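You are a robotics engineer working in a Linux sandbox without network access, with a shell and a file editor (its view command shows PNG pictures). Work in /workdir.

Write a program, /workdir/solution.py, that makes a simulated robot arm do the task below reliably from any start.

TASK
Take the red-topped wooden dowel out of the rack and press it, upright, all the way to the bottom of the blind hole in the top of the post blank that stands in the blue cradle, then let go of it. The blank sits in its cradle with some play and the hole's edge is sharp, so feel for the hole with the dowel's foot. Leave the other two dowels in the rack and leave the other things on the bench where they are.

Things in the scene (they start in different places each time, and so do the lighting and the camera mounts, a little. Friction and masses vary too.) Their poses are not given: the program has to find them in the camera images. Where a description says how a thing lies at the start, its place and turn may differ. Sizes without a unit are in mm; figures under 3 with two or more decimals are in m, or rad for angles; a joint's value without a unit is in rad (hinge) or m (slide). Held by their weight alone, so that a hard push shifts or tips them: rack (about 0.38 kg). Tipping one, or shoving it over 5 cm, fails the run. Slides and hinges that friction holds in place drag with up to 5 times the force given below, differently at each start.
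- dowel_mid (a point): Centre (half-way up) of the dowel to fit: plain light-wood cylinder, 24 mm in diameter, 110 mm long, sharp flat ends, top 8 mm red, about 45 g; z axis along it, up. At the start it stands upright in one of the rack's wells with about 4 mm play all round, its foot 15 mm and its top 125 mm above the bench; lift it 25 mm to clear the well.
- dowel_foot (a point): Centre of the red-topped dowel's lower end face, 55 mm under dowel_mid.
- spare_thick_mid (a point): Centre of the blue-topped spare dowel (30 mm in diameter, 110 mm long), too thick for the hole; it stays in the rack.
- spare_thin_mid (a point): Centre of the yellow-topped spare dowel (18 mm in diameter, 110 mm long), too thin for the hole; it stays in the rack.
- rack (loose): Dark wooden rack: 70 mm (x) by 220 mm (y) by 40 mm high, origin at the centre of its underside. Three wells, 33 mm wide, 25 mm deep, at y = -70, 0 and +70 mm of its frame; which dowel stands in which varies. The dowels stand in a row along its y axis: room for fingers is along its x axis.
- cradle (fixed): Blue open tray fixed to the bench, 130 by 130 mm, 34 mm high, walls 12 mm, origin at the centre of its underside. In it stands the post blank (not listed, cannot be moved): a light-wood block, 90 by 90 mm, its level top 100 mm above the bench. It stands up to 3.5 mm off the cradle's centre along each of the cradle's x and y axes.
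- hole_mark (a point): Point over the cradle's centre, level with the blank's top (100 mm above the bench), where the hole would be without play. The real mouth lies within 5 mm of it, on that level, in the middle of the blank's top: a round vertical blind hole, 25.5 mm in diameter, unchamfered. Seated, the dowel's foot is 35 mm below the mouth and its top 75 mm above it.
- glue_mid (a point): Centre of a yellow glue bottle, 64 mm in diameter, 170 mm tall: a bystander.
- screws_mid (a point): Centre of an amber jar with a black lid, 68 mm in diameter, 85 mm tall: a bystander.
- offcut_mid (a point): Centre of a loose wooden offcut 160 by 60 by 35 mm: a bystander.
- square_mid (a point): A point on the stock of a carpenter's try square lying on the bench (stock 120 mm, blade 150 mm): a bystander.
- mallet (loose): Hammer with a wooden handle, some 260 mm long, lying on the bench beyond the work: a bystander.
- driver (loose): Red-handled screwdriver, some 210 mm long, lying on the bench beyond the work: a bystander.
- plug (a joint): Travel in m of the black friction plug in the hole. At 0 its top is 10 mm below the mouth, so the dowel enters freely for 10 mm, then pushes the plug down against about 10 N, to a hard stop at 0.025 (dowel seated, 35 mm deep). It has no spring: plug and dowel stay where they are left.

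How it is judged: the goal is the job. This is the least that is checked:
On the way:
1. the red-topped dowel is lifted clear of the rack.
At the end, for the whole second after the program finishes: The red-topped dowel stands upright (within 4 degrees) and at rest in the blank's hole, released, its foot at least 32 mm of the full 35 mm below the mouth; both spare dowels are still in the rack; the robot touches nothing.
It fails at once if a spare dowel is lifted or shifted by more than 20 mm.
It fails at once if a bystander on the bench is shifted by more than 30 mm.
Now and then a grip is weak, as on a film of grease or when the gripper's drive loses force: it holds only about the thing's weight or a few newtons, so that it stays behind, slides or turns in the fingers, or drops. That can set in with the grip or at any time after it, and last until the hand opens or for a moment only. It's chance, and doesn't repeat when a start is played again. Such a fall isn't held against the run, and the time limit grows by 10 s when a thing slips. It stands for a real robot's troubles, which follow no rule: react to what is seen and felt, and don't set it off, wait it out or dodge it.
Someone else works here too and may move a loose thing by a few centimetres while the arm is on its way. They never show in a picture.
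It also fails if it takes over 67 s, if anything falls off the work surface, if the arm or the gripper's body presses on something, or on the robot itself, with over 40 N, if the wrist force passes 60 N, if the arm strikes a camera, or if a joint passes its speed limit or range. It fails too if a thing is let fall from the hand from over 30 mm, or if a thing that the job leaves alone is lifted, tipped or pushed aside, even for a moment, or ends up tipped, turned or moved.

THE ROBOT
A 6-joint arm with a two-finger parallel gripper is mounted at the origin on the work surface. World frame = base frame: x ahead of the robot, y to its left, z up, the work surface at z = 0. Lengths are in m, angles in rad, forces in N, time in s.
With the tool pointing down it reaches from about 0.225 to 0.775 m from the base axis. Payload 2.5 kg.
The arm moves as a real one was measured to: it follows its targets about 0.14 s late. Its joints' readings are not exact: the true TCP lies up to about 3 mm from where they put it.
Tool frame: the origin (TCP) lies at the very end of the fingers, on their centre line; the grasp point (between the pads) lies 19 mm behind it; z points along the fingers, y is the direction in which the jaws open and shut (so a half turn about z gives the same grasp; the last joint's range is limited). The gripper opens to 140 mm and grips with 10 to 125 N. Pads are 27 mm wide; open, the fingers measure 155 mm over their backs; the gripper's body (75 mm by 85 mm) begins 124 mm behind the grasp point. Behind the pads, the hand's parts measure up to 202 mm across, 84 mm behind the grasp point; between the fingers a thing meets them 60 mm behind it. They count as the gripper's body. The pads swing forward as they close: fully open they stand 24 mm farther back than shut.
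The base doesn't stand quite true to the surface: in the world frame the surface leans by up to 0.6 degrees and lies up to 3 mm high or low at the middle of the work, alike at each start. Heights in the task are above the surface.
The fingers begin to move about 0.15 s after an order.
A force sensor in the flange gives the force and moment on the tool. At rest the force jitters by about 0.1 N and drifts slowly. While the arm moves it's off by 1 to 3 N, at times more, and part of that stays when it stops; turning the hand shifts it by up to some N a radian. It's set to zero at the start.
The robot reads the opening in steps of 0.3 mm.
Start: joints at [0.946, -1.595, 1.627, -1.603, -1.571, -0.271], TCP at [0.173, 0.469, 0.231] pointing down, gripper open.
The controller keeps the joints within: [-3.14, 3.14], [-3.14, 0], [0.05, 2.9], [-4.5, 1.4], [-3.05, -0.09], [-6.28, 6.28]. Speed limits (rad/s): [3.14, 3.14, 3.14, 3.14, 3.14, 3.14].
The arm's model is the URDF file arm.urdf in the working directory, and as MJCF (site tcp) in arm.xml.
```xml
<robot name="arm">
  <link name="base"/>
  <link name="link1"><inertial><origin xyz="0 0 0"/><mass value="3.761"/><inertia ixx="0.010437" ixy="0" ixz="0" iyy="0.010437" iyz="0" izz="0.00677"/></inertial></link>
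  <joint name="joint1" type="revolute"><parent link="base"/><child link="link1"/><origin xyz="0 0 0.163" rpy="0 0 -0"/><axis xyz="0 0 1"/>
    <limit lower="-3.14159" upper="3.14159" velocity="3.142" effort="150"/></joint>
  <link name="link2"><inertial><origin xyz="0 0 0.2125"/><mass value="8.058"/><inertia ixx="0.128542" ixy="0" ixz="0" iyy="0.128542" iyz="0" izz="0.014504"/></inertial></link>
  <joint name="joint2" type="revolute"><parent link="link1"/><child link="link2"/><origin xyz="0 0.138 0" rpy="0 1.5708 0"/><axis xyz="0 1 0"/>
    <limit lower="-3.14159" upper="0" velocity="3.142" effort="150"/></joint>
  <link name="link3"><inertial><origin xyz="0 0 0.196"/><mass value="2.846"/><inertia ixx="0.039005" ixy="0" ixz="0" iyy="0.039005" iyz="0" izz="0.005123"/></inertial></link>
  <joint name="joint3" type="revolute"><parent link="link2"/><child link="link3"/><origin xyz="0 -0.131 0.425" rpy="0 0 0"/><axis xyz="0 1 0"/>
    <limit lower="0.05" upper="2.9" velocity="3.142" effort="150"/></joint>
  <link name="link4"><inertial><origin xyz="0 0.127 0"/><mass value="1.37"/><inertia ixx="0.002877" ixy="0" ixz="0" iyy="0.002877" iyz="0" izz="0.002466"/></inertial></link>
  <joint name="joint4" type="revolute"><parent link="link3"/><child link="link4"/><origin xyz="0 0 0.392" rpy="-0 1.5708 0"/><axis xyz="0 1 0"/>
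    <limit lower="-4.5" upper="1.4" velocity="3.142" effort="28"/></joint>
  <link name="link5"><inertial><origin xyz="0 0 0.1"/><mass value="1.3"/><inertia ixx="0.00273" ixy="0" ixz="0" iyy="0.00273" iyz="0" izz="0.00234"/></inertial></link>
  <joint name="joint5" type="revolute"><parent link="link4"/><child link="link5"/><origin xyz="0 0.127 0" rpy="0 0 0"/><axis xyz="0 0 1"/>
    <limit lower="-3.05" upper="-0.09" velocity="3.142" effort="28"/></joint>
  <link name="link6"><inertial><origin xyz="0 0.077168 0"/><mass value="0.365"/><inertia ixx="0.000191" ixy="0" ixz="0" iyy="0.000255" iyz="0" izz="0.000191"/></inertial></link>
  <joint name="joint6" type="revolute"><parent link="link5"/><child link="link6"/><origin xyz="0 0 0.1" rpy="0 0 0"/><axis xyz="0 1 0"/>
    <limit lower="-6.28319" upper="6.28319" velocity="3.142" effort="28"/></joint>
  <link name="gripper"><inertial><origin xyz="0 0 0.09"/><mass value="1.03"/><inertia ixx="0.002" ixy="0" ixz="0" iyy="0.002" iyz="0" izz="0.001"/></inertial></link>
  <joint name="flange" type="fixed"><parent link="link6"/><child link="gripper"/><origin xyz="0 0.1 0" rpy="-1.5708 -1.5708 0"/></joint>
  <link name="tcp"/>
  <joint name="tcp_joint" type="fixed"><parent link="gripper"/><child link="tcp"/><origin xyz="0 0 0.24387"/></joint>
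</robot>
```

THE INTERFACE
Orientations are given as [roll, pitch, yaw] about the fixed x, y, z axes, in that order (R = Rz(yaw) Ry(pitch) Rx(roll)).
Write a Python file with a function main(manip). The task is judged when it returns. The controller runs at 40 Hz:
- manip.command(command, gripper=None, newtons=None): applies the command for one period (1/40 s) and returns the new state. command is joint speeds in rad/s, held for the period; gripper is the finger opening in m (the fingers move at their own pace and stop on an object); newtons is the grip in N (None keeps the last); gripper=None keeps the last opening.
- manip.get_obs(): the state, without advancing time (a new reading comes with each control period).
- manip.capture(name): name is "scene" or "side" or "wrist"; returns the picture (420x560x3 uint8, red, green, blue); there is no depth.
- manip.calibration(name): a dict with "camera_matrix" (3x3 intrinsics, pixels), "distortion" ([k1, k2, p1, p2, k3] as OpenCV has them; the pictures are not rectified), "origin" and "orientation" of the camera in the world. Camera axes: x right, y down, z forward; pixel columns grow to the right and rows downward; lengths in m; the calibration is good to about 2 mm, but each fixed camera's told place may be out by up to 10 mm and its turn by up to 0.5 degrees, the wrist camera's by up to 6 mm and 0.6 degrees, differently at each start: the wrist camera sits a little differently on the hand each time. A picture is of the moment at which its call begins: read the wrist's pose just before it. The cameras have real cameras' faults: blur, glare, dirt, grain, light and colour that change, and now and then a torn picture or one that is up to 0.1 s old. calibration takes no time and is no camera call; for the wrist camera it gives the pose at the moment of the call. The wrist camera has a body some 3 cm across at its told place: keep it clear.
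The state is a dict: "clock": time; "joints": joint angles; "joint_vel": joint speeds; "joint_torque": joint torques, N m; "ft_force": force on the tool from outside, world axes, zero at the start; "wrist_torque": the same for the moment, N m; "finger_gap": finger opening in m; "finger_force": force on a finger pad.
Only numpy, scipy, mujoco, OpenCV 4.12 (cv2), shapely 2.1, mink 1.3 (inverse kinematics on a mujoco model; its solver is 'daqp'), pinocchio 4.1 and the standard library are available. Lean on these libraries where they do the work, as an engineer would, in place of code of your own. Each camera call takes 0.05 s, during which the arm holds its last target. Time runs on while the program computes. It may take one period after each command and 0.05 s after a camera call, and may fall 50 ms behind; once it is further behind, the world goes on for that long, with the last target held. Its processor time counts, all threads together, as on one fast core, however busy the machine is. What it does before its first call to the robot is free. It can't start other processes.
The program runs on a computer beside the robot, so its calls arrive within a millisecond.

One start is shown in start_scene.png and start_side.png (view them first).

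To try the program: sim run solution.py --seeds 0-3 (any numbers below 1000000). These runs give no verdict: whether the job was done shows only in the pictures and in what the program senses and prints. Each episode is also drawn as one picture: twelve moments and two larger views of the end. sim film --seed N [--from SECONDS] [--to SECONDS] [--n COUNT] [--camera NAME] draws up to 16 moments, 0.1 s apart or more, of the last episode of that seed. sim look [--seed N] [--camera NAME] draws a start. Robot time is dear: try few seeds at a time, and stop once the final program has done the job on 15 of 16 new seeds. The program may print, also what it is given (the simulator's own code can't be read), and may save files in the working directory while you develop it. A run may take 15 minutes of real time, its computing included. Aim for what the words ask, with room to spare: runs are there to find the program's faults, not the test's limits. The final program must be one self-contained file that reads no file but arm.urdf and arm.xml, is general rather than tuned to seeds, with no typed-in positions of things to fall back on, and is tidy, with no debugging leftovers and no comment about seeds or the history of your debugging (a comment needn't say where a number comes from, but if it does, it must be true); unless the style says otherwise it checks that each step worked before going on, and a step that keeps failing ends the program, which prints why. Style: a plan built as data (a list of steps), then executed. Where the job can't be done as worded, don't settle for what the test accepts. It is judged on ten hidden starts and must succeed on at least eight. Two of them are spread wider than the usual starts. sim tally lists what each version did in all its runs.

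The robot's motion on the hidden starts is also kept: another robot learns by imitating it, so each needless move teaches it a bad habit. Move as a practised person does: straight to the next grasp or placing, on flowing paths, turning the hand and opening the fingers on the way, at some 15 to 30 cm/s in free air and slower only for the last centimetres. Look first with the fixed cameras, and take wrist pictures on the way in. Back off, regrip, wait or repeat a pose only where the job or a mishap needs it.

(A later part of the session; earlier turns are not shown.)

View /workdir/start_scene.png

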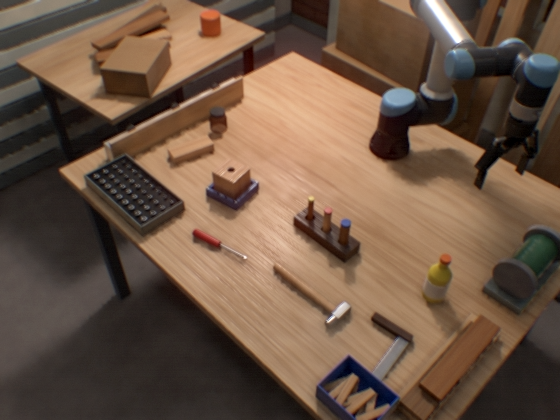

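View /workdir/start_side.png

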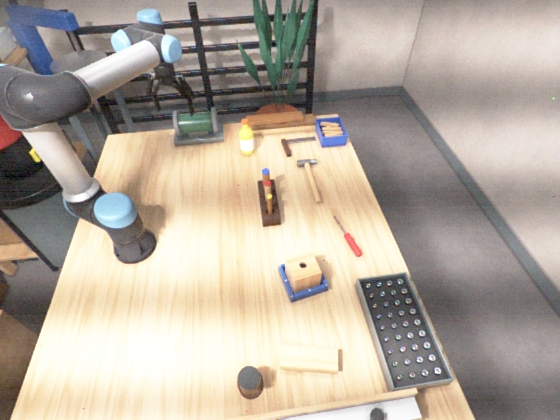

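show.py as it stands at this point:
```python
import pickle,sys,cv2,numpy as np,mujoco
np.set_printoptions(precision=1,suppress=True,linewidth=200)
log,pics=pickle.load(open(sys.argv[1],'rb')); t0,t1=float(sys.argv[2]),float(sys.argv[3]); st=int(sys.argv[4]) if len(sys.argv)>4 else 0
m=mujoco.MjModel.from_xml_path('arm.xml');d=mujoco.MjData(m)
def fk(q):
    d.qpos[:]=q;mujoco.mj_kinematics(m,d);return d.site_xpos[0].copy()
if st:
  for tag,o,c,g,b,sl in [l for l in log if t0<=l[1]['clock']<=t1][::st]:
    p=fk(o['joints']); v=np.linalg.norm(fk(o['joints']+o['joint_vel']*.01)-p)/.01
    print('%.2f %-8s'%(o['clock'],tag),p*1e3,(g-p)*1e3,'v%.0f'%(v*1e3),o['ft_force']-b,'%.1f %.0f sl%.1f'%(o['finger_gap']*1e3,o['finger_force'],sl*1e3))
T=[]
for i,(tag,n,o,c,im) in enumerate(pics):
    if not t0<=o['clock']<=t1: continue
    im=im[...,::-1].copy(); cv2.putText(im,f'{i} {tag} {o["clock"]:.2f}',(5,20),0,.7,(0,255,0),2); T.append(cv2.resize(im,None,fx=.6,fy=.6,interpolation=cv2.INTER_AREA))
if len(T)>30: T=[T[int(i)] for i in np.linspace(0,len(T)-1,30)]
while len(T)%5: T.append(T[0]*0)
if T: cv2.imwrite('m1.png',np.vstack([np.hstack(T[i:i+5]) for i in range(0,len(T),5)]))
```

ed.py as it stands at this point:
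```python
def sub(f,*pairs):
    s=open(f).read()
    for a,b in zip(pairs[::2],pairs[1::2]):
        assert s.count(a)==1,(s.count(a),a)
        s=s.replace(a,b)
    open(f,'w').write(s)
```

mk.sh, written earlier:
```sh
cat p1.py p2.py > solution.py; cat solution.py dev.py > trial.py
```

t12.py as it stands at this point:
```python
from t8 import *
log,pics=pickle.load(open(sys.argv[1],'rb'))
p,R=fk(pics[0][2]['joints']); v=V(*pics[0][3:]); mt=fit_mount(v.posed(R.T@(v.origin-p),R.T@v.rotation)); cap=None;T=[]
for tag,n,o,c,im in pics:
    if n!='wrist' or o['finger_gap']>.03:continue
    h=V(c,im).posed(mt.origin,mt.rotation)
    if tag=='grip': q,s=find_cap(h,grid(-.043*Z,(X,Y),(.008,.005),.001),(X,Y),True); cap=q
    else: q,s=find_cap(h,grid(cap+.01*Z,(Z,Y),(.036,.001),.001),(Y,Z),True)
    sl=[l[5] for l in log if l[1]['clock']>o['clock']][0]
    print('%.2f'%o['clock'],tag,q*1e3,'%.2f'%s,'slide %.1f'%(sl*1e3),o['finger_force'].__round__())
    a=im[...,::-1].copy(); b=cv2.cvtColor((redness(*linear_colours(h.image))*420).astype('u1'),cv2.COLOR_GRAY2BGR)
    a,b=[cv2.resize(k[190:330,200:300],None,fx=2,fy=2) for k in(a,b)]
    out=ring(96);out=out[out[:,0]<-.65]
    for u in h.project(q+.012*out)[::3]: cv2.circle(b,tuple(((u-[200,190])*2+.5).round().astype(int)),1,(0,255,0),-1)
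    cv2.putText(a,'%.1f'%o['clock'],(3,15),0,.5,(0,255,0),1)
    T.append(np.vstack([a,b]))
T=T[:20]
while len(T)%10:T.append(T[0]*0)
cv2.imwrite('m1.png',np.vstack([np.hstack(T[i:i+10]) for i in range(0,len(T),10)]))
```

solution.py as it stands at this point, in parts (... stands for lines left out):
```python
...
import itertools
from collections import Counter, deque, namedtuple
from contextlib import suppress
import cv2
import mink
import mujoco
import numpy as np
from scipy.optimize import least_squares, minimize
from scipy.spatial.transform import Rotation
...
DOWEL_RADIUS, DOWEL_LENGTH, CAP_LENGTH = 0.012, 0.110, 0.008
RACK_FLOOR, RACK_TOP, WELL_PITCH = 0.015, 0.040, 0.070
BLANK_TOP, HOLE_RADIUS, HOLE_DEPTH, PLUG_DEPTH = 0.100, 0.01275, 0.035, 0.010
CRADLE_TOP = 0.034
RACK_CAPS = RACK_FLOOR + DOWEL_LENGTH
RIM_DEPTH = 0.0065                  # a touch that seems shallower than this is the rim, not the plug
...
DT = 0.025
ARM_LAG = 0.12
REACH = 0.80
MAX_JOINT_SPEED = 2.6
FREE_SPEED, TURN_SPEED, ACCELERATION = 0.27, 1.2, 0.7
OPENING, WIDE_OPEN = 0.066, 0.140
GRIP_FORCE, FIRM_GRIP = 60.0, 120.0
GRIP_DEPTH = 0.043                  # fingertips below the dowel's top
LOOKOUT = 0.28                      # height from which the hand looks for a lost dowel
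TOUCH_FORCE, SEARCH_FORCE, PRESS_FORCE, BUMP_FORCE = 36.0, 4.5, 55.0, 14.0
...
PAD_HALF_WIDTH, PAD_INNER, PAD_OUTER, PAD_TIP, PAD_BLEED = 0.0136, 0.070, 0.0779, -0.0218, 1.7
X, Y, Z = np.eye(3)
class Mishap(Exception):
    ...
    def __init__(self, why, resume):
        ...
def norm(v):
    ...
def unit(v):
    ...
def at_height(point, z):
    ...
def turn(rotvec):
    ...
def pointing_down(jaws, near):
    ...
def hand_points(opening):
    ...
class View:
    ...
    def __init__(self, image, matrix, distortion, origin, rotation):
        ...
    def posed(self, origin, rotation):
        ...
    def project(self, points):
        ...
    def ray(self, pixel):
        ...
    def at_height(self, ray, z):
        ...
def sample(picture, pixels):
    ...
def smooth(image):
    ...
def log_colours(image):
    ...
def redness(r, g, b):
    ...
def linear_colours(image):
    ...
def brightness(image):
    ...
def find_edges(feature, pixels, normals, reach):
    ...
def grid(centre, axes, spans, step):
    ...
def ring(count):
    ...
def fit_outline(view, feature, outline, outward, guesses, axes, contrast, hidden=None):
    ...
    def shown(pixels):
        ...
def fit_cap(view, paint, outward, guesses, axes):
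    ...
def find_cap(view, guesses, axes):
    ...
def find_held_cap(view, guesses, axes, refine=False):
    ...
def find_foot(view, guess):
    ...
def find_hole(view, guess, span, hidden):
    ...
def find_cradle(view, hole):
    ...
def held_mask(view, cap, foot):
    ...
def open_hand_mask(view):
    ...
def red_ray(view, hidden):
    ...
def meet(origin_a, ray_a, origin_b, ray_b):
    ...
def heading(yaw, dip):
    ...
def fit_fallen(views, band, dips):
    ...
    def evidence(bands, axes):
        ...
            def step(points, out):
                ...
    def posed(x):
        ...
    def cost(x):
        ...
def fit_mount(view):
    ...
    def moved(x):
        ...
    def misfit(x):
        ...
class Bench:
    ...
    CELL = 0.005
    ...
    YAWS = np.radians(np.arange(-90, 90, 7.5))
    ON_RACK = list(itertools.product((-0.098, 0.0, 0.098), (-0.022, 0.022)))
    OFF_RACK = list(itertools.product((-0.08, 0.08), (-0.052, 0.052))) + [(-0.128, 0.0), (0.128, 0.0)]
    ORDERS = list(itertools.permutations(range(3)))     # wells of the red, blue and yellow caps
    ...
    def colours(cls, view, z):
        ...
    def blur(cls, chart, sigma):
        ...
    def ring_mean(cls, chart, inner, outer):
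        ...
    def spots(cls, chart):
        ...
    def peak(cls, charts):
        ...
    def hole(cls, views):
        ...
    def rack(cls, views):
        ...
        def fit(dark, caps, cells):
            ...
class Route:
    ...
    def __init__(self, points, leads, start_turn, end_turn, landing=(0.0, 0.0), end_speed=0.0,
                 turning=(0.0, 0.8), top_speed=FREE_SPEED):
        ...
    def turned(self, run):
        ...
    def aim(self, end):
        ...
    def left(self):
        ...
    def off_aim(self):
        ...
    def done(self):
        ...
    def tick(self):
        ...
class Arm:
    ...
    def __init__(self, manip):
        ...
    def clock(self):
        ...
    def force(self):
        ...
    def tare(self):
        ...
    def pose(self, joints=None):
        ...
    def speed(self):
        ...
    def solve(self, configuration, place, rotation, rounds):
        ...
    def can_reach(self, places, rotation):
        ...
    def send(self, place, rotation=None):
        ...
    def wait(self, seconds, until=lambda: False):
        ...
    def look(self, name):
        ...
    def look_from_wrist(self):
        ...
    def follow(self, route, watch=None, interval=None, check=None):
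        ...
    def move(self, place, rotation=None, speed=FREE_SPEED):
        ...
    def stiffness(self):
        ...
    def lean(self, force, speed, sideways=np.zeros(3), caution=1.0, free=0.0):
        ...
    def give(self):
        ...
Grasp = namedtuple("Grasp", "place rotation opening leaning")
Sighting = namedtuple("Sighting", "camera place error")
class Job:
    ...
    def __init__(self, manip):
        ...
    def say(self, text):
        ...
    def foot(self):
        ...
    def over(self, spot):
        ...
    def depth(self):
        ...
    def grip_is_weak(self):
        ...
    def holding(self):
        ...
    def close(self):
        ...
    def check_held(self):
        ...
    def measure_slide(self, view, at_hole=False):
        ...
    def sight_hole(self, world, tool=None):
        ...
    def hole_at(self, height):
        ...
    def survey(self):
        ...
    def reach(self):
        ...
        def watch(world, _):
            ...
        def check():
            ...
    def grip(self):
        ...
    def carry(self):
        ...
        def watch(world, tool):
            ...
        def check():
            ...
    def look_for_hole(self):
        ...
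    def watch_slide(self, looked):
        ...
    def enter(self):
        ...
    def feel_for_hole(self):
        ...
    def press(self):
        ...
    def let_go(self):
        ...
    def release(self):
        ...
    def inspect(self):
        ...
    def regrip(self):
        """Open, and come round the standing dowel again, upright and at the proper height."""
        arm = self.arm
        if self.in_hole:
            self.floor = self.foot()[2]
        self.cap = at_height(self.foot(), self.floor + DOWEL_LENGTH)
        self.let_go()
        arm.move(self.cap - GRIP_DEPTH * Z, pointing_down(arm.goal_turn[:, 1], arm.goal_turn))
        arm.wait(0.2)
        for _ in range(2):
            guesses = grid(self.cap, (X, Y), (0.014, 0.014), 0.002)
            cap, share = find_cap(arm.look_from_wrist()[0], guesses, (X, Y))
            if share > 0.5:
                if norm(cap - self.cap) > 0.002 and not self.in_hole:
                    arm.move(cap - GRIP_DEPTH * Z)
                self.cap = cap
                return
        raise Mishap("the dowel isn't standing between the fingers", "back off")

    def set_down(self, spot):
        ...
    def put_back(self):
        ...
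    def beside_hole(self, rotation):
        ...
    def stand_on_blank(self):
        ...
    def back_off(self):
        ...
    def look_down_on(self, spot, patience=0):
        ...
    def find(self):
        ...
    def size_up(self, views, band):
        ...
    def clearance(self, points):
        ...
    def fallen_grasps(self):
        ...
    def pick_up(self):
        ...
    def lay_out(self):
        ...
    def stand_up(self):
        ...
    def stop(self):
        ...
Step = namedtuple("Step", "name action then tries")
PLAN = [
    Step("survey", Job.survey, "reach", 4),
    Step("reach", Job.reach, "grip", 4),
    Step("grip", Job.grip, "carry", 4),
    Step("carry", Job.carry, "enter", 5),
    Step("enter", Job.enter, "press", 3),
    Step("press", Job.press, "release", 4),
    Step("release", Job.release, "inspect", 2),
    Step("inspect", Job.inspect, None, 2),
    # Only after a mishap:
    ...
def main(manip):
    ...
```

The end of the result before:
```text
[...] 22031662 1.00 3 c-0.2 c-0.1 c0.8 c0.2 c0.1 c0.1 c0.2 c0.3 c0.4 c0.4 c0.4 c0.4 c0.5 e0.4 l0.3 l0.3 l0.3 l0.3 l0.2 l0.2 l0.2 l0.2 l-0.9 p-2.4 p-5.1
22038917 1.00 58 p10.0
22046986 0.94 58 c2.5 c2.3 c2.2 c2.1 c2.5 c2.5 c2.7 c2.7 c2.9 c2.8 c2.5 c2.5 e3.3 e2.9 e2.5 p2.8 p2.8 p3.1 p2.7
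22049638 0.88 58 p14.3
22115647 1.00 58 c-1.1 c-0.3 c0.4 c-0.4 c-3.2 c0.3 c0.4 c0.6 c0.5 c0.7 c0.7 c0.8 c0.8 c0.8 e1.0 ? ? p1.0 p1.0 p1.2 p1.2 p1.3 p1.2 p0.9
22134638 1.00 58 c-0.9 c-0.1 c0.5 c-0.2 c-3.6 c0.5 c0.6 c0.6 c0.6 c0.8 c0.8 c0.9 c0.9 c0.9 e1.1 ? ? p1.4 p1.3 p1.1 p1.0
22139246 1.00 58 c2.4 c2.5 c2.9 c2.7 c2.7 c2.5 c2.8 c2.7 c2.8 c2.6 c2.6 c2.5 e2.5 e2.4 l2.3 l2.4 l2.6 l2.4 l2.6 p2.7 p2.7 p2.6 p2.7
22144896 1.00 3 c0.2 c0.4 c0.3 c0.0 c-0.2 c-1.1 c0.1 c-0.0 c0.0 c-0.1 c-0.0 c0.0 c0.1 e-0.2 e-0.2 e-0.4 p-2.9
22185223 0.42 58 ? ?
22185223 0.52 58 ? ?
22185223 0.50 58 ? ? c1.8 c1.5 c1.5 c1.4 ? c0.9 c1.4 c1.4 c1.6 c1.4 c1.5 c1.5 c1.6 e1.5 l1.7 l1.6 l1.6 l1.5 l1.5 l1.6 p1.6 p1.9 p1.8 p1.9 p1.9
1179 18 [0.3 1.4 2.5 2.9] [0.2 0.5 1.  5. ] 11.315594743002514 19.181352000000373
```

```bash
cd /workdir && sed "s/^WEAK=''/WEAK='carry'/" trial.py > tb.py; sim run trial.py --seeds 6003; sim run tb.py --seeds 6003-6004; sim tally | tail -2
```

```text
seed 6003: ran (11.96 s, 0.06 s of it while the program computed)
  peaks (forces smoothed over 0.04 s; joint_speed as a share of its limit): {'wrist_N': 26.05, 'joint_speed': 0.34}
  printed:
      0.0 s  survey
      0.0 s  reach
        [561.4  357.61 125.  ] [ 527.57 -257.57  100.  ] [  86.77   15.86 -221.94]
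      2.8 s  grip
        [557.88 364.97 125.  ]
      3.2 s  carry
      7.2 s  enter
       aim foot [-0.16  0.61 67.21] cap [ -0.06   1.5  -42.79] hole [ 523.27 -251.85  100.  ] [((0.1, -0.1), 0.5), ((0.0, 0.2), 0.4), ((-0.1, -0.1), 0.4)]
      8.2 s  press
       foot-aim (tool) [-0.15  0.05  7.77]
      9.4 s  seated: the plug went down 24.9 mm against 13 N
      9.4 s  release
       foot-aim (tool) [-0.7   0.14 32.79] [-4.73  2.52 28.3 ]
     10.6 s  inspect
     10.6 s  done
    d/r22221267.pkl
seed 6003 drawn, picture: /workdir/pics/film_97_6003.png
1 run
seed 6003: ran (16.97 s)
  peaks (forces smoothed over 0.04 s; joint_speed as a share of its limit): {'wrist_N': 25.69, 'joint_speed': 0.34}
  printed:
      0.0 s  survey
      0.0 s  reach
        [561.4  357.61 125.  ] [ 527.57 -257.57  100.  ] [  86.77   15.86 -221.94]
      2.8 s  grip
        [557.98 364.87 125.  ]
      3.1 s  carry
      3.3 s  carry: the grip is giving way
      3.3 s  put back
      4.6 s  regrip
      5.0 s  grip
        [558.22 365.42 125.  ]
      5.4 s  carry
      9.5 s  enter
       aim foot [-0.3   0.48 67.27] cap [  0.32   1.49 -42.73] hole [ 523.27 -252.01  100.  ] [((-0.0, 0.1), 0.4), ((-0.0, 0.1), 0.4), ((0.1, -0.9), 0.7)]
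     10.6 s  enter: the dowel slides in the fingers
     10.6 s  regrip
     11.2 s  grip
        [ 522.8  -250.48  202.61]
     11.6 s  press
       foot-aim (tool) [1.57 0.67 7.39]
     12.2 s  press: the dowel slides in the fingers
     12.2 s  regrip
     12.9 s  grip
        [ 523.19 -250.28  201.48]
     13.3 s  press
       foot-aim (tool) [1.62 0.99 8.52]
     14.4 s  seated: the plug went down 23.0 mm against 13 N
     14.4 s  release
       foot-aim (tool) [ 1.09  1.02 30.48] [-5.08  1.72 27.53]
     15.6 s  inspect
     15.6 s  done
    d/r22227716.pkl
seed 6004: ran (13.32 s)
  peaks (forces smoothed over 0.04 s; joint_speed as a share of its limit): {'wrist_N': 26.65, 'joint_speed': 0.37}
  printed:
      0.0 s  survey
      0.0 s  reach
        [435.91 279.4  125.  ] [ 561.42 -102.26  100.  ] [  82.96   16.68 -218.09]
      2.4 s  grip
        [437.75 282.51 125.  ]
      2.8 s  carry
      3.0 s  carry: the grip is giving way
      3.0 s  put back
      4.4 s  regrip
      4.9 s  grip
        [437.67 282.47 125.  ]
      5.3 s  carry
      8.5 s  enter
       aim foot [-0.42 -0.24 67.24] cap [  0.06   0.47 -42.76] hole [566.92 -95.21 100.  ] [((-0.1, -0.1), 0.4), ((-0.0, 0.2), 0.4), ((0.1, 0.0), 0.4), ((0.0, -1.6), 0.8)]
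      9.6 s  press
       foot-aim (tool) [-0.05  0.11  8.33]
     10.8 s  seated: the plug went down 24.9 mm against 12 N
     10.8 s  release
       foot-aim (tool) [-0.42  0.31 33.31] [-5.3   1.45 28.78]
     12.0 s  inspect
     12.0 s  done
    d/r22224911.pkl
seed 6003 drawn, picture: /workdir/pics/film_99_6003.png
seed 6004 drawn, picture: /workdir/pics/film_99_6004.png
2 run
version 26, tb.py: 2 runs, on seeds 6003-6004; peak wrist force 27 N, highest fall 0 mm, largest shift of a thing to be left alone 0 mm
The program as it stands hasn't run.
```

```bash
cd /workdir && python show.py d/r22227716.pkl 9.3 14.7 3; sed -i 's/find_cap(h,grid(-.043\*Z,(X,Y),(.008,.005),.001),(X,Y),True)/find_held_cap(h,grid(-.043*Z,(X,Y),(.008,.005),.001),(X,Y))/; s/else: q,s=find_cap/else: q,s=find_held_cap/; s/T=T\[:20\]/T=T[-20:]/' t12.py; python t12.py d/r22227716.pkl | tail -22
```

View /workdir/m1.png

```text
9.30 carry    [ 523.  -251.9  188.2] [-0.2  0.1 -8.7] v69 [-0.7  0.6 -0.8] 23.1 22 sl0.0
9.38 carry    [ 522.9 -251.9  183.3] [-0.1  0.  -8.2] v69 [-0.  -0.2  0.4] 23.1 22 sl0.0
9.45 carry    [ 522.8 -251.8  178.5] [-0. -0. -5.] v56 [ 0.1  0.3 -0.5] 23.1 22 sl0.0
9.53 enter    [ 522.7 -251.8  175.3] [ 0.1 -0.1 -3.3] v31 [ 0.5 -0.1 -0.7] 23.1 22 sl0.0
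9.60 enter    [ 522.7 -251.8  173.3] [ 0.  -0.  -3.2] v26 [ 0.3  0.1 -0.4] 23.1 22 sl0.0
9.68 enter    [ 522.7 -251.8  171.4] [ 0. -0. -3.] v26 [ 0.3 -0.  -0.3] 23.1 22 sl0.0
9.75 enter    [ 522.7 -251.8  169.7] [ 0.  -0.  -1.6] v21 [-0.2  0.1 -0.4] 23.1 22 sl0.0
9.82 enter    [ 522.7 -251.8  168.5] [ 0.1 -0.  -1.4] v11 [ 0.6  0.4 -0.1] 23.1 22 sl0.0
9.95 enter    [ 522.7 -251.8  167.2] [ 0.  -0.  -1.4] v8 [ 0.3 -0.1 -0.3] 23.1 22 sl0.0
10.03 enter    [ 522.7 -251.8  166.5] [-0.   0.  -1.9] v13 [ 0.   0.  -0.1] 23.1 22 sl0.0
10.10 enter    [ 522.7 -251.8  165.3] [ 0.  -0.  -1.9] v16 [-0.4  0.2 -0. ] 23.1 22 sl0.0
10.18 enter    [ 522.7 -251.8  164.2] [ 0.  -0.  -1.9] v15 [ 0.1 -0.6 -0.5] 23.1 22 sl0.0
10.30 enter    [ 522.7 -251.8  162.4] [ 0.  -0.  -1.2] v11 [-0.1 -0.5 -0.3] 23.1 22 sl0.0
10.38 enter    [ 522.7 -251.8  161.6] [ 0.  -0.  -2.3] v13 [ 0.3  0.  -0.1] 23.1 22 sl0.0
10.45 enter    [ 522.7 -251.8  160.3] [-0.   0.  -2.9] v21 [ 0.2  0.6 -0.1] 23.1 22 sl0.0
10.53 enter    [ 522.8 -251.9  158.8] [-0.   0.1 -3.1] v19 [-0.9 -0.3  2.3] 23.1 22 sl0.0
10.60 enter    [ 522.9 -252.   157.3] [-0.1  0.2 -3.2] v11 [-2.5  0.9 11.8] 21.8 59 sl0.0
10.72 regrip   [ 522.9 -252.1  155.8] [-0.2  0.3  0.7] v1 [-1.9  0.6 11.1] 21.8 59 sl-2.6
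10.80 regrip   [ 522.7 -251.9  156. ] [-0.   0.1  1.3] v8 [ 0.3  0.  -0.5] 21.8 58 sl-2.6
10.88 regrip   [ 522.7 -251.9  156.7] [-0.   0.   0.6] v10 [-0.1  0.3  0.1] 38.0 0 sl-2.6
10.95 regrip   [ 522.8 -251.8  157.2] [ 0.5 -0.3  1.7] v8 [-0.6  0.2 -0.4] 56.8 0 sl-2.6
11.03 regrip   [ 523.  -251.9  158.1] [ 0.4 -0.3  1.5] v17 [-0.3  0.1 -0.6] 64.0 0 sl-2.6
11.10 regrip   [ 523.3 -252.1  159. ] [ 0.1 -0.1  0.6] v8 [-0.3 -0.1 -0.2] 64.0 0 sl-2.6
11.18 regrip   [ 523.4 -252.2  159.4] [ 0.  -0.   0.2] v5 [ 0.2 -0.  -0.1] 64.0 0 sl-2.6
11.30 grip     [ 523.4 -252.3  159.6] [ 0. -0.  0.] v2 [-0.2 -0.1 -0.2] 64.0 0 sl-2.6
11.38 grip     [ 523.4 -252.3  159.6] [0. 0. 0.] v1 [-0.  -0.3 -0.2] 64.0 0 sl-2.6
11.45 grip     [ 523.4 -252.3  159.6] [ 0.  0. -0.] v1 [-0.3 -0.  -0.3] 54.0 0 sl-2.6
11.53 grip     [ 523.4 -252.3  159.6] [0. 0. 0.] v2 [-0.1 -0.1 -0.4] 35.5 0 sl-2.6
11.60 grip     [ 523.5 -252.3  159.8] [-0.1  0.1 -0.2] v3 [-0.8  0.3  0. ] 21.6 58 sl-2.6
11.72 press    [ 523.6 -252.4  159.8] [-0.1  0.1 -2.4] v4 [-1.   0.4  6.7] 19.8 117 sl0.0
11.85 press    [ 523.6 -252.6  158.2] [-0.2  0.4 -2.7] v30 [-1.3 -0.8  4.2] 22.4 36 sl0.0
11.93 press    [ 523.4 -252.3  156.4] [ 0.   0.1 -3.1] v23 [-0.5 -0.7  1. ] 23.9 4 sl0.0
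12.00 press    [ 523.4 -252.3  154.6] [ 0.   0.1 -3.6] v26 [-0.9 -0.3  0.8] 23.9 3 sl0.0
12.07 press    [ 523.4 -252.3  152.5] [ 0.   0.  -3.8] v30 [-0.5 -0.2  1. ] 23.9 3 sl0.0
12.15 press    [ 523.4 -252.3  150.3] [ 0.   0.  -3.8] v29 [-0.3 -0.   1.3] 23.9 3 sl0.0
12.28 regrip   [ 523.5 -252.4  148.1] [-0.1  0.2  1.3] v1 [-2.6  1.6 11. ] 22.1 58 sl-8.3
12.35 regrip   [ 523.4 -252.2  148.6] [ 0.1 -0.   1.8] v14 [ 0.2 -0.2 -0.1] 22.1 58 sl-8.3
12.43 regrip   [ 523.4 -252.3  149.6] [-0.   0.   0.7] v10 [-0.1 -0.5  0.9] 38.3 0 sl-8.3
12.50 regrip   [ 523.4 -252.2  150.2] [-0.   0.6  2.7] v7 [ 0.2 -0.3  0.2] 57.1 0 sl-8.3
12.57 regrip   [ 523.3 -251.8  151.6] [0.1 1.2 5.3] v33 [ 0.4 -0.  -0.7] 64.0 0 sl-8.3
12.65 regrip   [ 523.4 -251.2  154.5] [0.  0.9 3.7] v39 [ 0.3  0.1 -0.2] 64.0 0 sl-8.3
12.72 regrip   [ 523.4 -250.7  156.8] [-0.1  0.5  1.7] v24 [0.  0.2 0.3] 64.0 0 sl-8.3
12.80 regrip   [ 523.4 -250.4  157.9] [-0.1  0.2  0.5] v9 [-0.2 -0.1  0.4] 64.0 0 sl-8.3
12.88 regrip   [ 523.4 -250.3  158.3] [-0.   0.1  0.2] v3 [0.1 0.2 0.2] 64.0 0 sl-8.3
13.00 grip     [ 523.4 -250.3  158.5] [-0.  0.  0.] v1 [-0.1  0.1 -0. ] 64.0 0 sl-8.3
13.07 grip     [ 523.4 -250.2  158.5] [-0.  0.  0.] v1 [ 0.1 -0.  -0. ] 64.0 0 sl-8.3
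13.15 grip     [ 523.4 -250.3  158.5] [-0.  0. -0.] v1 [ 0.1  0.2 -0. ] 54.0 0 sl-8.3
13.22 grip     [ 523.4 -250.2  158.5] [-0. -0. -0.] v0 [-0.  -0.  -0.3] 35.5 0 sl-8.3
13.30 grip     [ 523.4 -250.3  158.7] [-0.1  0.1 -0.2] v1 [-1.1  0.3  0.5] 21.6 58 sl-8.3
13.43 press    [ 523.5 -250.4  158.6] [-0.1  0.1 -2.4] v4 [-1.5  0.3  6.9] 19.8 117 sl0.0
13.55 press    [ 523.5 -250.5  157.1] [-0.2  0.3 -2.8] v17 [-2.9  1.2 12. ] 19.8 118 sl0.0
13.62 press    [ 523.5 -250.5  156. ] [-0.3  0.3 -3.9] v16 [-2.9  0.4 12.5] 19.8 118 sl0.0
13.70 press    [ 523.5 -250.6  154.4] [-0.4  0.4 -4.5] v26 [-2.7  1.  12.6] 19.8 118 sl0.0
13.78 press    [ 523.5 -250.6  152.4] [-0.4  0.4 -4.8] v30 [-2.9  0.5 12.9] 19.8 118 sl0.0
13.85 press    [ 523.4 -250.5  150.3] [-0.4  0.4 -4.9] v30 [-1.9  1.1 13.1] 19.8 118 sl0.0
13.97 press    [ 523.4 -250.5  147.2] [-0.4  0.4 -4. ] v18 [-1.6  0.6 12.7] 19.8 118 sl0.0
14.05 press    [ 523.4 -250.5  145.5] [-0.5  0.4 -4.6] v25 [-1.3  0.5 12.7] 19.8 118 sl0.0
14.12 press    [ 523.4 -250.5  143.5] [-0.5  0.4 -4.8] v28 [-1.4  1.  13.1] 19.8 118 sl0.0
14.20 press    [ 523.4 -250.5  141.3] [-0.5  0.4 -4.9] v29 [-2.1  0.7 13.2] 19.8 118 sl0.0
14.32 press    [ 523.3 -250.5  137.9] [-0.5  0.4 -3.3] v19 [-2.1  0.6 12.7] 19.8 118 sl0.0
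14.40 press    [ 523.4 -250.6  136.8] [-0.6  0.5 -3.3] v7 [-4.2  1.2 23.6] 19.8 119 sl0.0
14.53 release  [ 523.4 -250.6  136.8] [-0.6  0.6 -0.7] v2 [-3.3  0.9 17.9] 19.8 119 sl0.0
14.60 release  [ 523.3 -250.5  137. ] [-0.5  0.4 -0.3] v4 [-1.   0.5  9.2] 19.8 118 sl0.0
14.68 release  [ 522.9 -250.1  136.7] [-0.1  0.1 -0. ] v6 [-0.2 -0.1 -0.1] 29.6 0 sl0.0
6.80 carry [  0.5   0.2 -42.1] 1.00 slide 0.0 58
7.15 carry [  0.5   0.2 -42.4] 1.00 slide 0.0 22
7.50 carry [  0.5   0.5 -38.6] 0.24 slide 0.0 22
7.85 carry [  0.5   0.1 -42.9] 1.00 slide 0.0 22
8.18 carry [  0.5   0.4 -42.5] 1.00 slide 0.0 22
8.35 carry [  0.5   0.2 -42.2] 1.00 slide 0.0 22
8.53 carry [  0.5   0.2 -42.2] 1.00 slide 0.0 22
8.70 carry [  0.5   0.1 -42.2] 1.00 slide 0.0 22
8.88 carry [  0.5   0.1 -42.2] 1.00 slide 0.0 22
9.05 carry [  0.5   0.1 -42.5] 1.00 slide 0.0 22
9.22 carry [  0.5   0.2 -42.3] 1.00 slide 0.0 22
9.85 enter [  0.5   0.2 -42.2] 1.00 slide 0.0 22
10.22 enter [  0.5   0.1 -41.9] 1.00 slide 0.0 22
10.60 enter [  0.5   0.1 -44.9] 1.00 slide -2.6 59
11.60 grip [  2.1   0.5 -43. ] 1.00 slide 0.0 58
11.78 press [  2.1   0.3 -42.1] 1.00 slide 0.0 119
12.15 press [  2.1   0.3 -51.3] 1.00 slide -8.3 3
13.30 grip [  0.2   0.4 -43. ] 1.00 slide 0.0 58
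13.47 press [  0.2   0.2 -42. ] 1.00 slide 0.0 118
13.85 press [  0.2   0.3 -42. ] 1.00 slide 0.0 118
14.22 press [  0.2   0.2 -42.6] 1.00 slide 0.0 118
14.43 press [  0.2   0.2 -42. ] 1.00 slide 0.0 119
```

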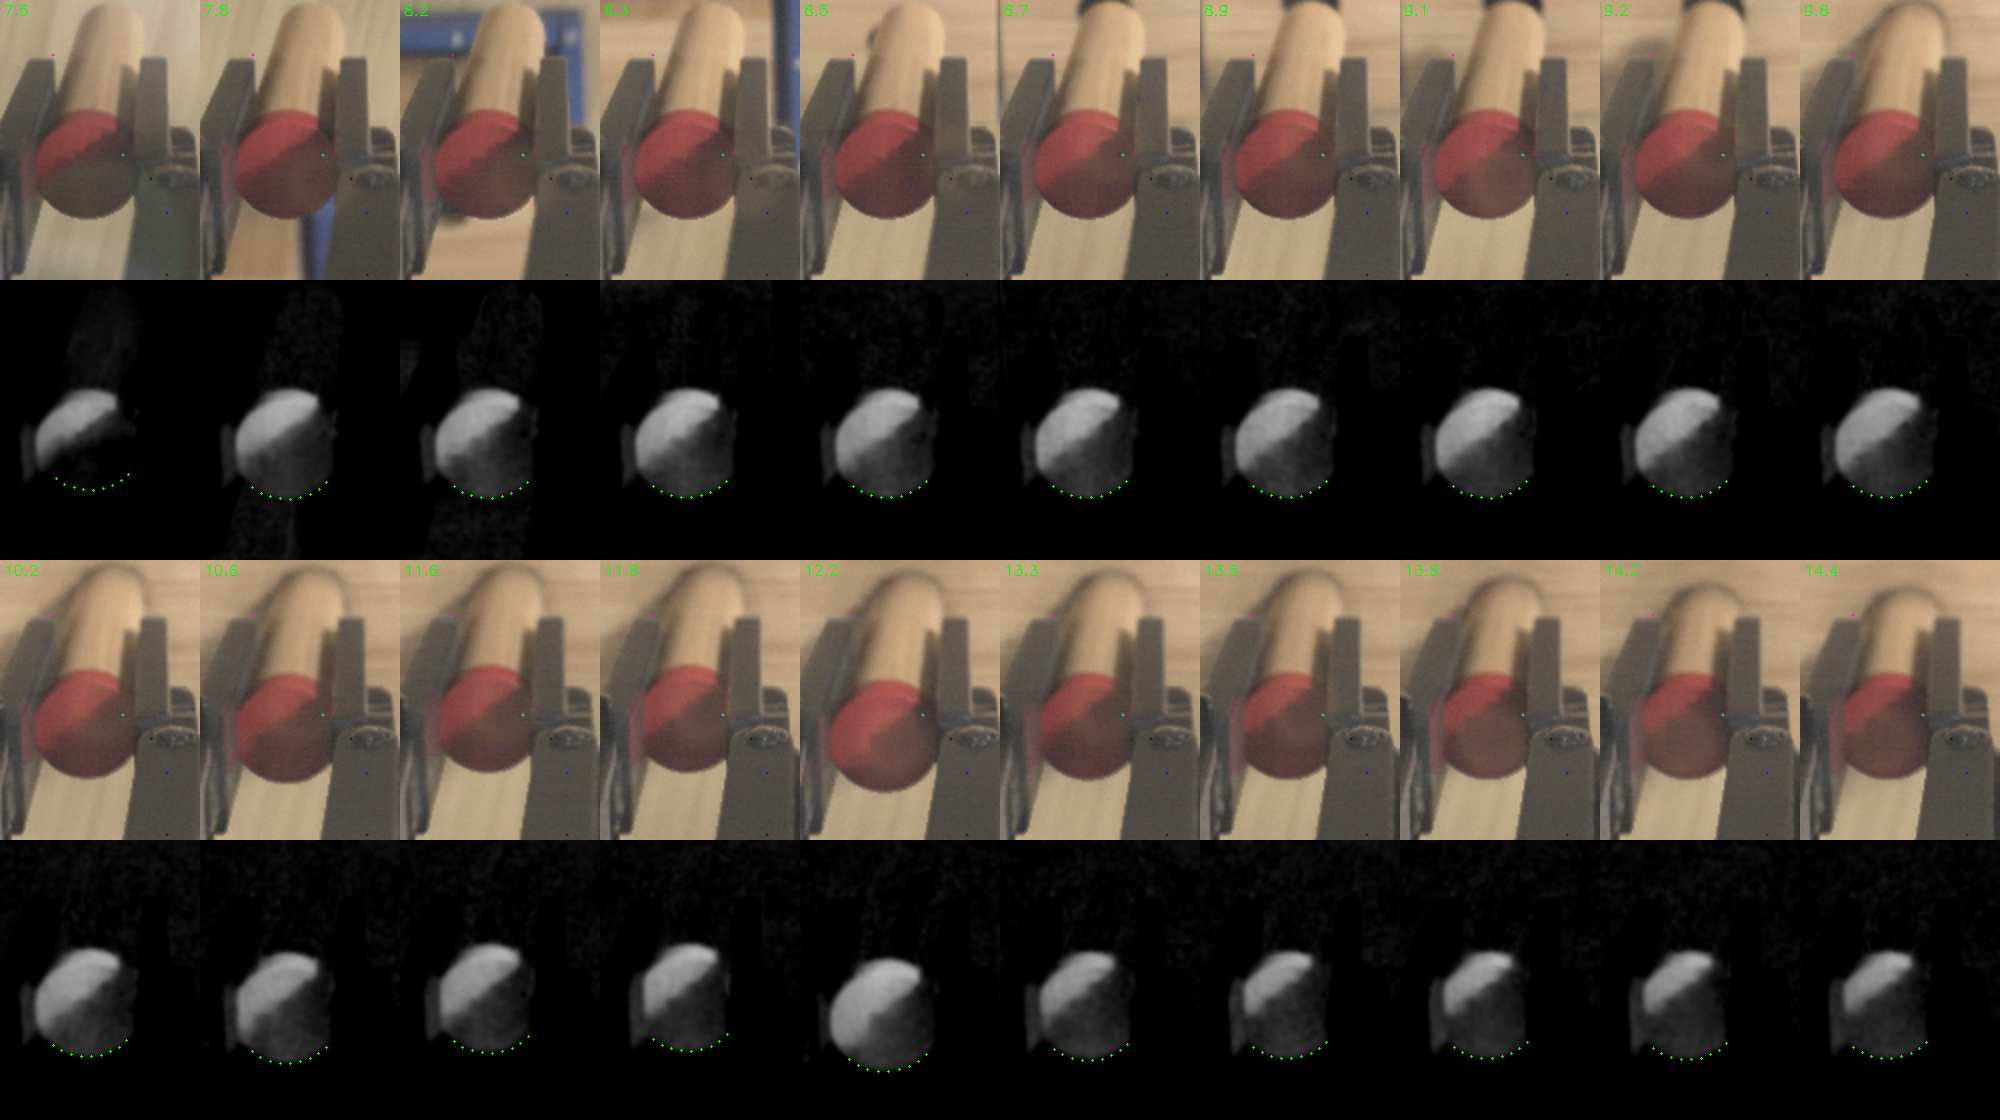

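```bash
cd /workdir && python - <<'E'
from ed import sub
sub('p2.py','''        if self.in_hole:
            self.floor = self.foot()[2]
        self.cap = at_height(self.foot(), self.floor''','''        if self.in_hole:
            arm.wait(0.1)       # the lagging arm may push the plug a little further yet
            self.floor = self.foot()[2]
        self.cap = at_height(self.foot(), self.floor''')
E
sh mk.sh; sed "s/^WEAK=''/WEAK='enter'/" trial.py > tb.py; sim run tb.py --seeds 6005 | grep -v aim; md5sum solution.py; sim run solution.py --seeds 7000-7015 > final3.txt; grep -v -E "^\s+[0-9.]+ s  (survey|reach|grip|carry|enter|press|release|inspect)$|printed:" final3.txt | sed 's/(forces smoothed.*limit)//'; sim tally | tail -2
```

```text
seed 6005: ran (15.47 s, 0.05 s of it while the program computed)
  peaks (forces smoothed over 0.04 s; joint_speed as a share of its limit): {'wrist_N': 25.57, 'joint_speed': 0.5}
  printed:
      0.0 s  survey
      0.0 s  reach
        [458.09 251.16 125.  ] [581.56 -89.68 100.  ] [  80.97   16.12 -226.71]
      2.6 s  grip
        [449.58 249.28 125.  ]
      3.0 s  carry
      6.0 s  enter
      6.4 s  landed on the rim, feeling for the hole
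      6.4 s  enter: the grip is too weak to feel with
      6.4 s  stand on blank
      8.0 s  regrip
      8.5 s  grip
        [610.88 -73.8  211.33]
      8.9 s  carry
     10.7 s  enter
     11.8 s  press
     12.9 s  seated: the plug went down 25.0 mm against 12 N
     12.9 s  release
     14.1 s  inspect
     14.1 s  done
    d/r22234316.pkl
seed 6005 drawn, picture: /workdir/pics/film_100_6005.png
1 run
6335e1b0f32f86618b871a70a395de02  solution.py
seed 7000: ran (11.35 s)
  peaks : {'wrist_N': 26.93, 'joint_speed': 0.24}
      8.8 s  seated: the plug went down 25.2 mm against 12 N
     10.0 s  done
seed 7001: ran (13.5 s)
  peaks : {'wrist_N': 23.64, 'joint_speed': 0.28}
     11.0 s  seated: the plug went down 25.1 mm against 12 N
     12.2 s  done
seed 7002: ran (13.27 s)
  peaks : {'wrist_N': 28.25, 'joint_speed': 0.3}
      8.4 s  landed on the rim, feeling for the hole
     10.8 s  seated: the plug went down 24.9 mm against 13 N
     11.9 s  done
seed 7003: ran (11.9 s)
  peaks : {'wrist_N': 30.77, 'joint_speed': 0.23}
      9.4 s  seated: the plug went down 25.2 mm against 12 N
     10.6 s  done
seed 7004: ran (11.12 s)
  peaks : {'wrist_N': 26.77, 'joint_speed': 0.42}
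      8.6 s  seated: the plug went down 25.0 mm against 13 N
      9.8 s  done
seed 7005: ran (11.45 s)
  peaks : {'wrist_N': 23.95, 'joint_speed': 0.36}
      8.9 s  seated: the plug went down 25.0 mm against 12 N
     10.1 s  done
seed 7006: ran (11.35 s)
  peaks : {'wrist_N': 28.13, 'joint_speed': 0.38}
      8.8 s  seated: the plug went down 25.2 mm against 13 N
     10.0 s  done
seed 7007: ran (11.87 s)
  peaks : {'wrist_N': 32.91, 'joint_speed': 0.26}
      9.3 s  seated: the plug went down 25.3 mm against 13 N
     10.5 s  done
seed 7008: ran (14.85 s)
  peaks : {'wrist_N': 25.44, 'joint_speed': 0.38}
      4.4 s  carry: the grip is giving way
      4.4 s  put back
      6.0 s  regrip
     12.3 s  seated: the plug went down 24.2 mm against 11 N
     13.5 s  done
seed 7009: ran (14.45 s, 0.07 s of it while the program computed)
  peaks : {'wrist_N': 23.63, 'joint_speed': 0.4}
     11.9 s  seated: the plug went down 25.0 mm against 12 N
     13.1 s  done
seed 7010: ran (13.7 s)
  peaks : {'wrist_N': 30.66, 'joint_speed': 0.31}
     11.2 s  seated: the plug went down 25.0 mm against 13 N
     12.3 s  done
seed 7011: ran (13.92 s, 0.17 s of it while the program computed)
  peaks : {'wrist_N': 28.73, 'joint_speed': 0.25}
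      4.1 s  carry: the grip is giving way
      4.1 s  put back
      5.1 s  regrip
     11.4 s  seated: the plug went down 24.9 mm against 12 N
     12.6 s  done
seed 7012: ran (12.4 s)
  peaks : {'wrist_N': 33.96, 'joint_speed': 0.38}
      9.9 s  seated: the plug went down 25.1 mm against 12 N
     11.1 s  done
seed 7013: ran (10.7 s)
  peaks : {'wrist_N': 24.84, 'joint_speed': 0.24}
      8.2 s  seated: the plug went down 24.9 mm against 12 N
      9.3 s  done
seed 7014: ran (11.4 s)
  peaks : {'wrist_N': 30.96, 'joint_speed': 0.23}
      8.9 s  seated: the plug went down 25.1 mm against 12 N
     10.1 s  done
seed 7015: ran (14.02 s, 0.33 s of it while the program computed)
  peaks : {'wrist_N': 26.86, 'joint_speed': 0.28}
      9.1 s  landed on the rim, feeling for the hole
     11.5 s  seated: the plug went down 25.1 mm against 13 N
     12.7 s  done
seed 7000 drawn, picture: /workdir/pics/film_116_7000.png
seed 7001 drawn, picture: /workdir/pics/film_116_7001.png
seed 7002 drawn, picture: /workdir/pics/film_116_7002.png
seed 7003 drawn, picture: /workdir/pics/film_116_7003.png
seed 7004 drawn, picture: /workdir/pics/film_116_7004.png
seed 7005 drawn, picture: /workdir/pics/film_116_7005.png
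seed 7006 drawn, picture: /workdir/pics/film_116_7006.png
seed 7007 drawn, picture: /workdir/pics/film_116_7007.png
seed 7008 drawn, picture: /workdir/pics/film_116_7008.png
seed 7009 drawn, picture: /workdir/pics/film_116_7009.png
seed 7010 drawn, picture: /workdir/pics/film_116_7010.png
seed 7011 drawn, picture: /workdir/pics/film_116_7011.png
seed 7012 drawn, picture: /workdir/pics/film_116_7012.png
seed 7013 drawn, picture: /workdir/pics/film_116_7013.png
seed 7014 drawn, picture: /workdir/pics/film_116_7014.png
seed 7015 drawn, picture: /workdir/pics/film_116_7015.png
16 run
version 27, tb.py: 1 runs, on seeds 6005; peak wrist force 26 N, highest fall 0 mm, largest shift of a thing to be left alone 0 mm
version 28, solution.py as it stands: 16 runs, on seeds 7000-7015; peak wrist force 34 N, highest fall 0 mm, largest shift of a thing to be left alone 0 mm
```

```bash
cd /workdir && python -c "
import cv2,numpy as np
T=[]
for s in range(7000,7016):
    im=cv2.imread(f'pics/film_116_{s}.png')[675:]; t=cv2.resize(im,(600,225),interpolation=cv2.INTER_AREA); cv2.putText(t,str(s),(5,215),0,.6,(0,255,0),2); T.append(t)
cv2.imwrite('m1.png',np.vstack([np.hstack(T[i:i+3]+[T[0]*0]*(3-len(T[i:i+3]))) for i in range(0,16,3)]))"; sim film --seed 7011 --from 3.7 --to 5.6 --n 12 --camera wrist; md5sum solution.py; grep -n -i -E "seed|debug|pickle|open\(" solution.py; awk 'length>120' solution.py | wc -l
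```

View /workdir/m1.png

```text
picture: /workdir/pics/part_3_7011.png
6335e1b0f32f86618b871a70a395de02  solution.py
0
```

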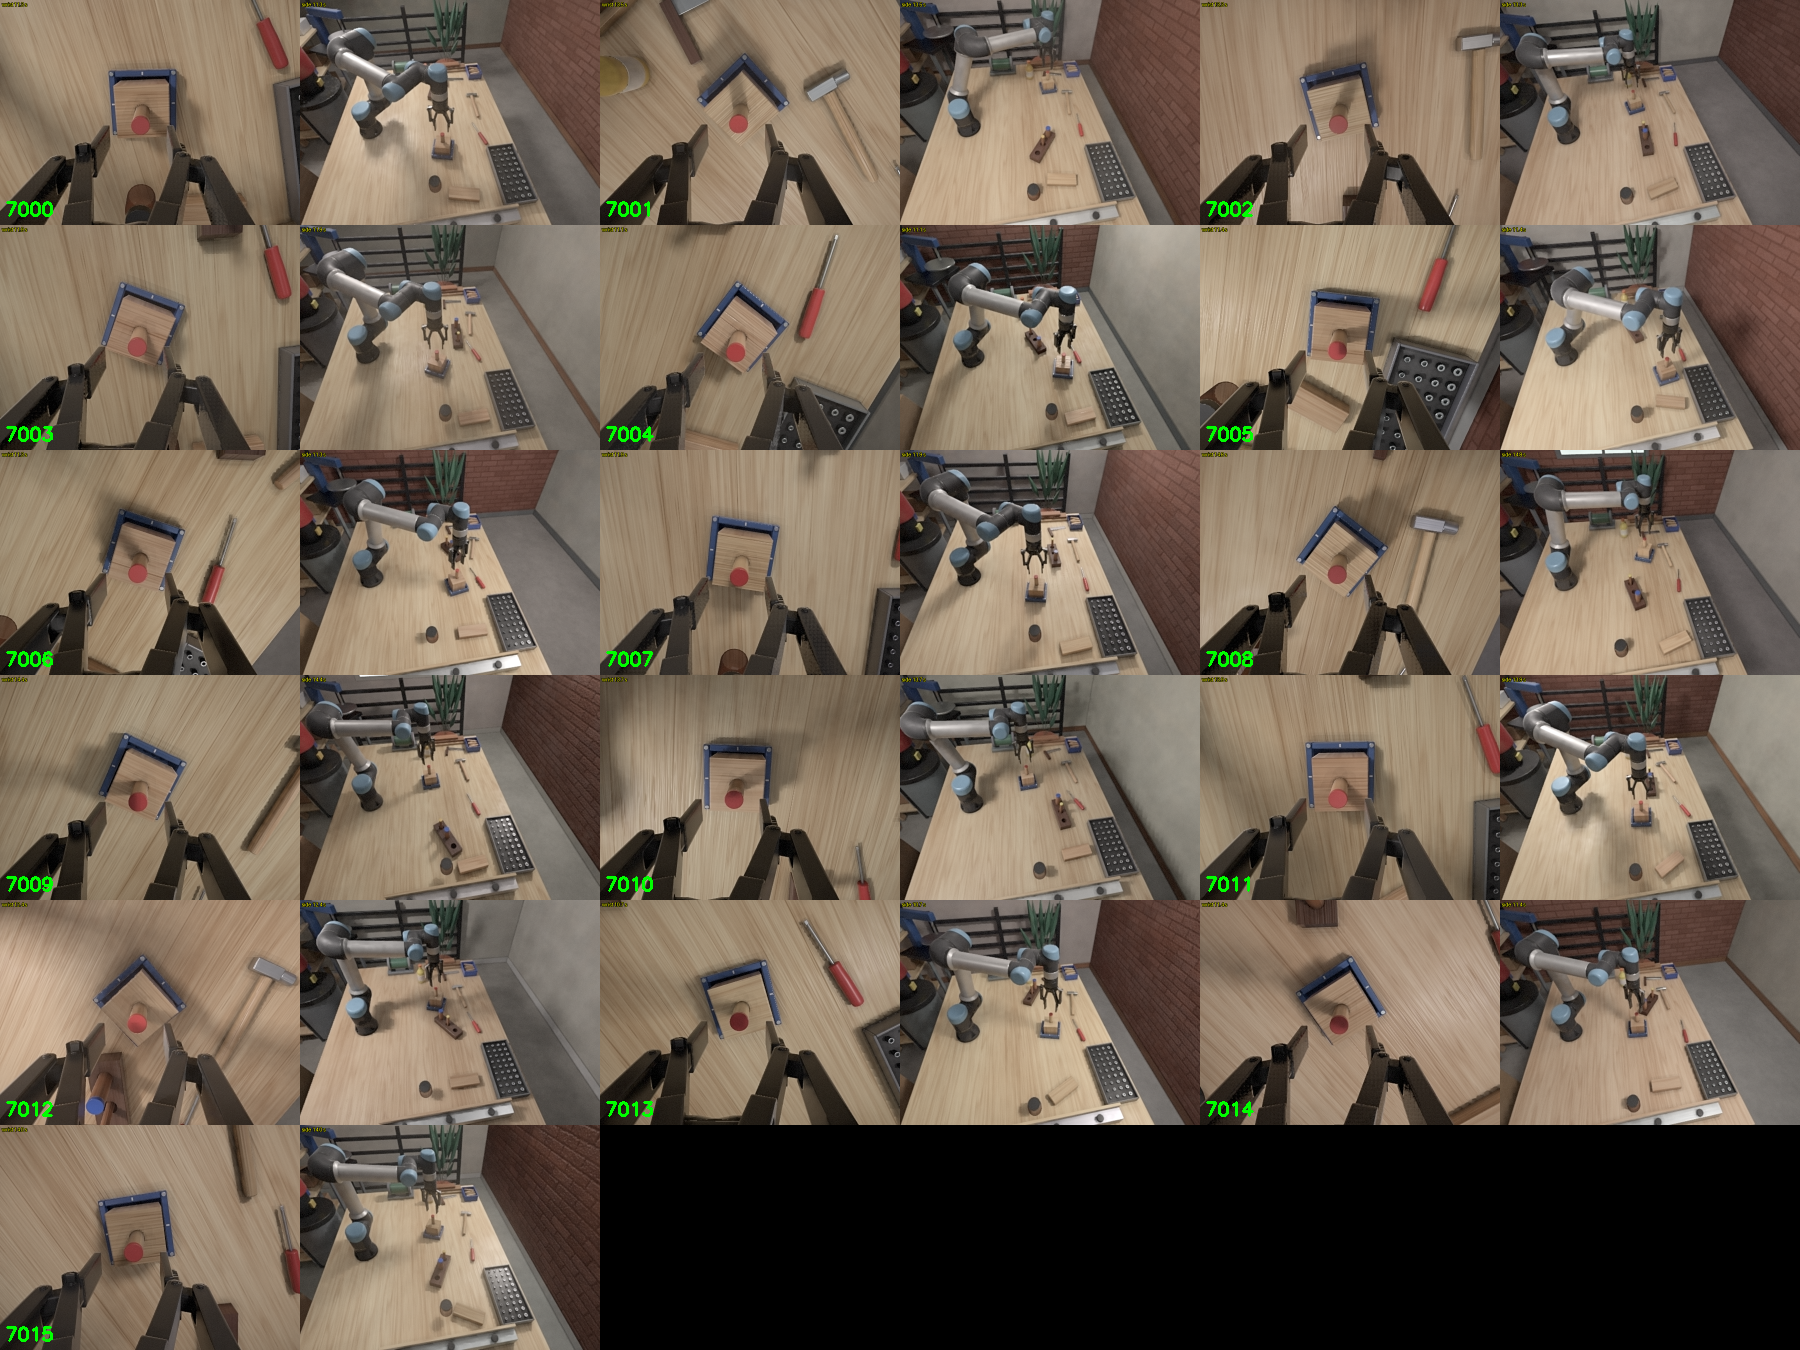

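View /workdir/pics/part_3_7011.png

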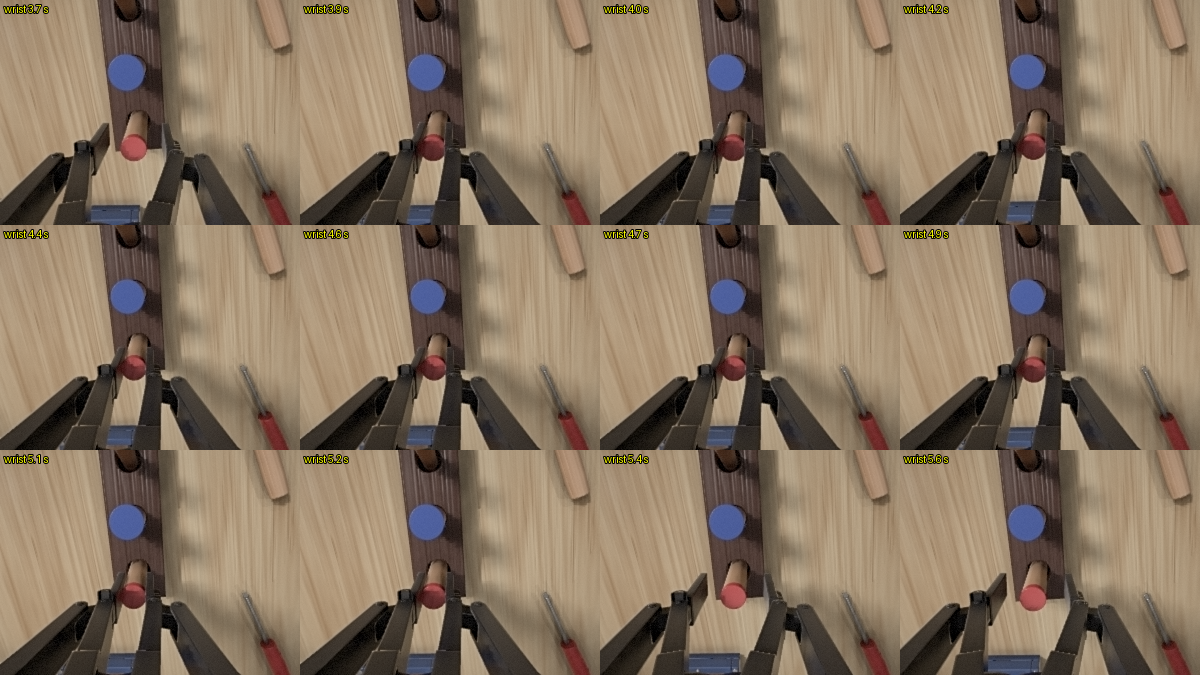

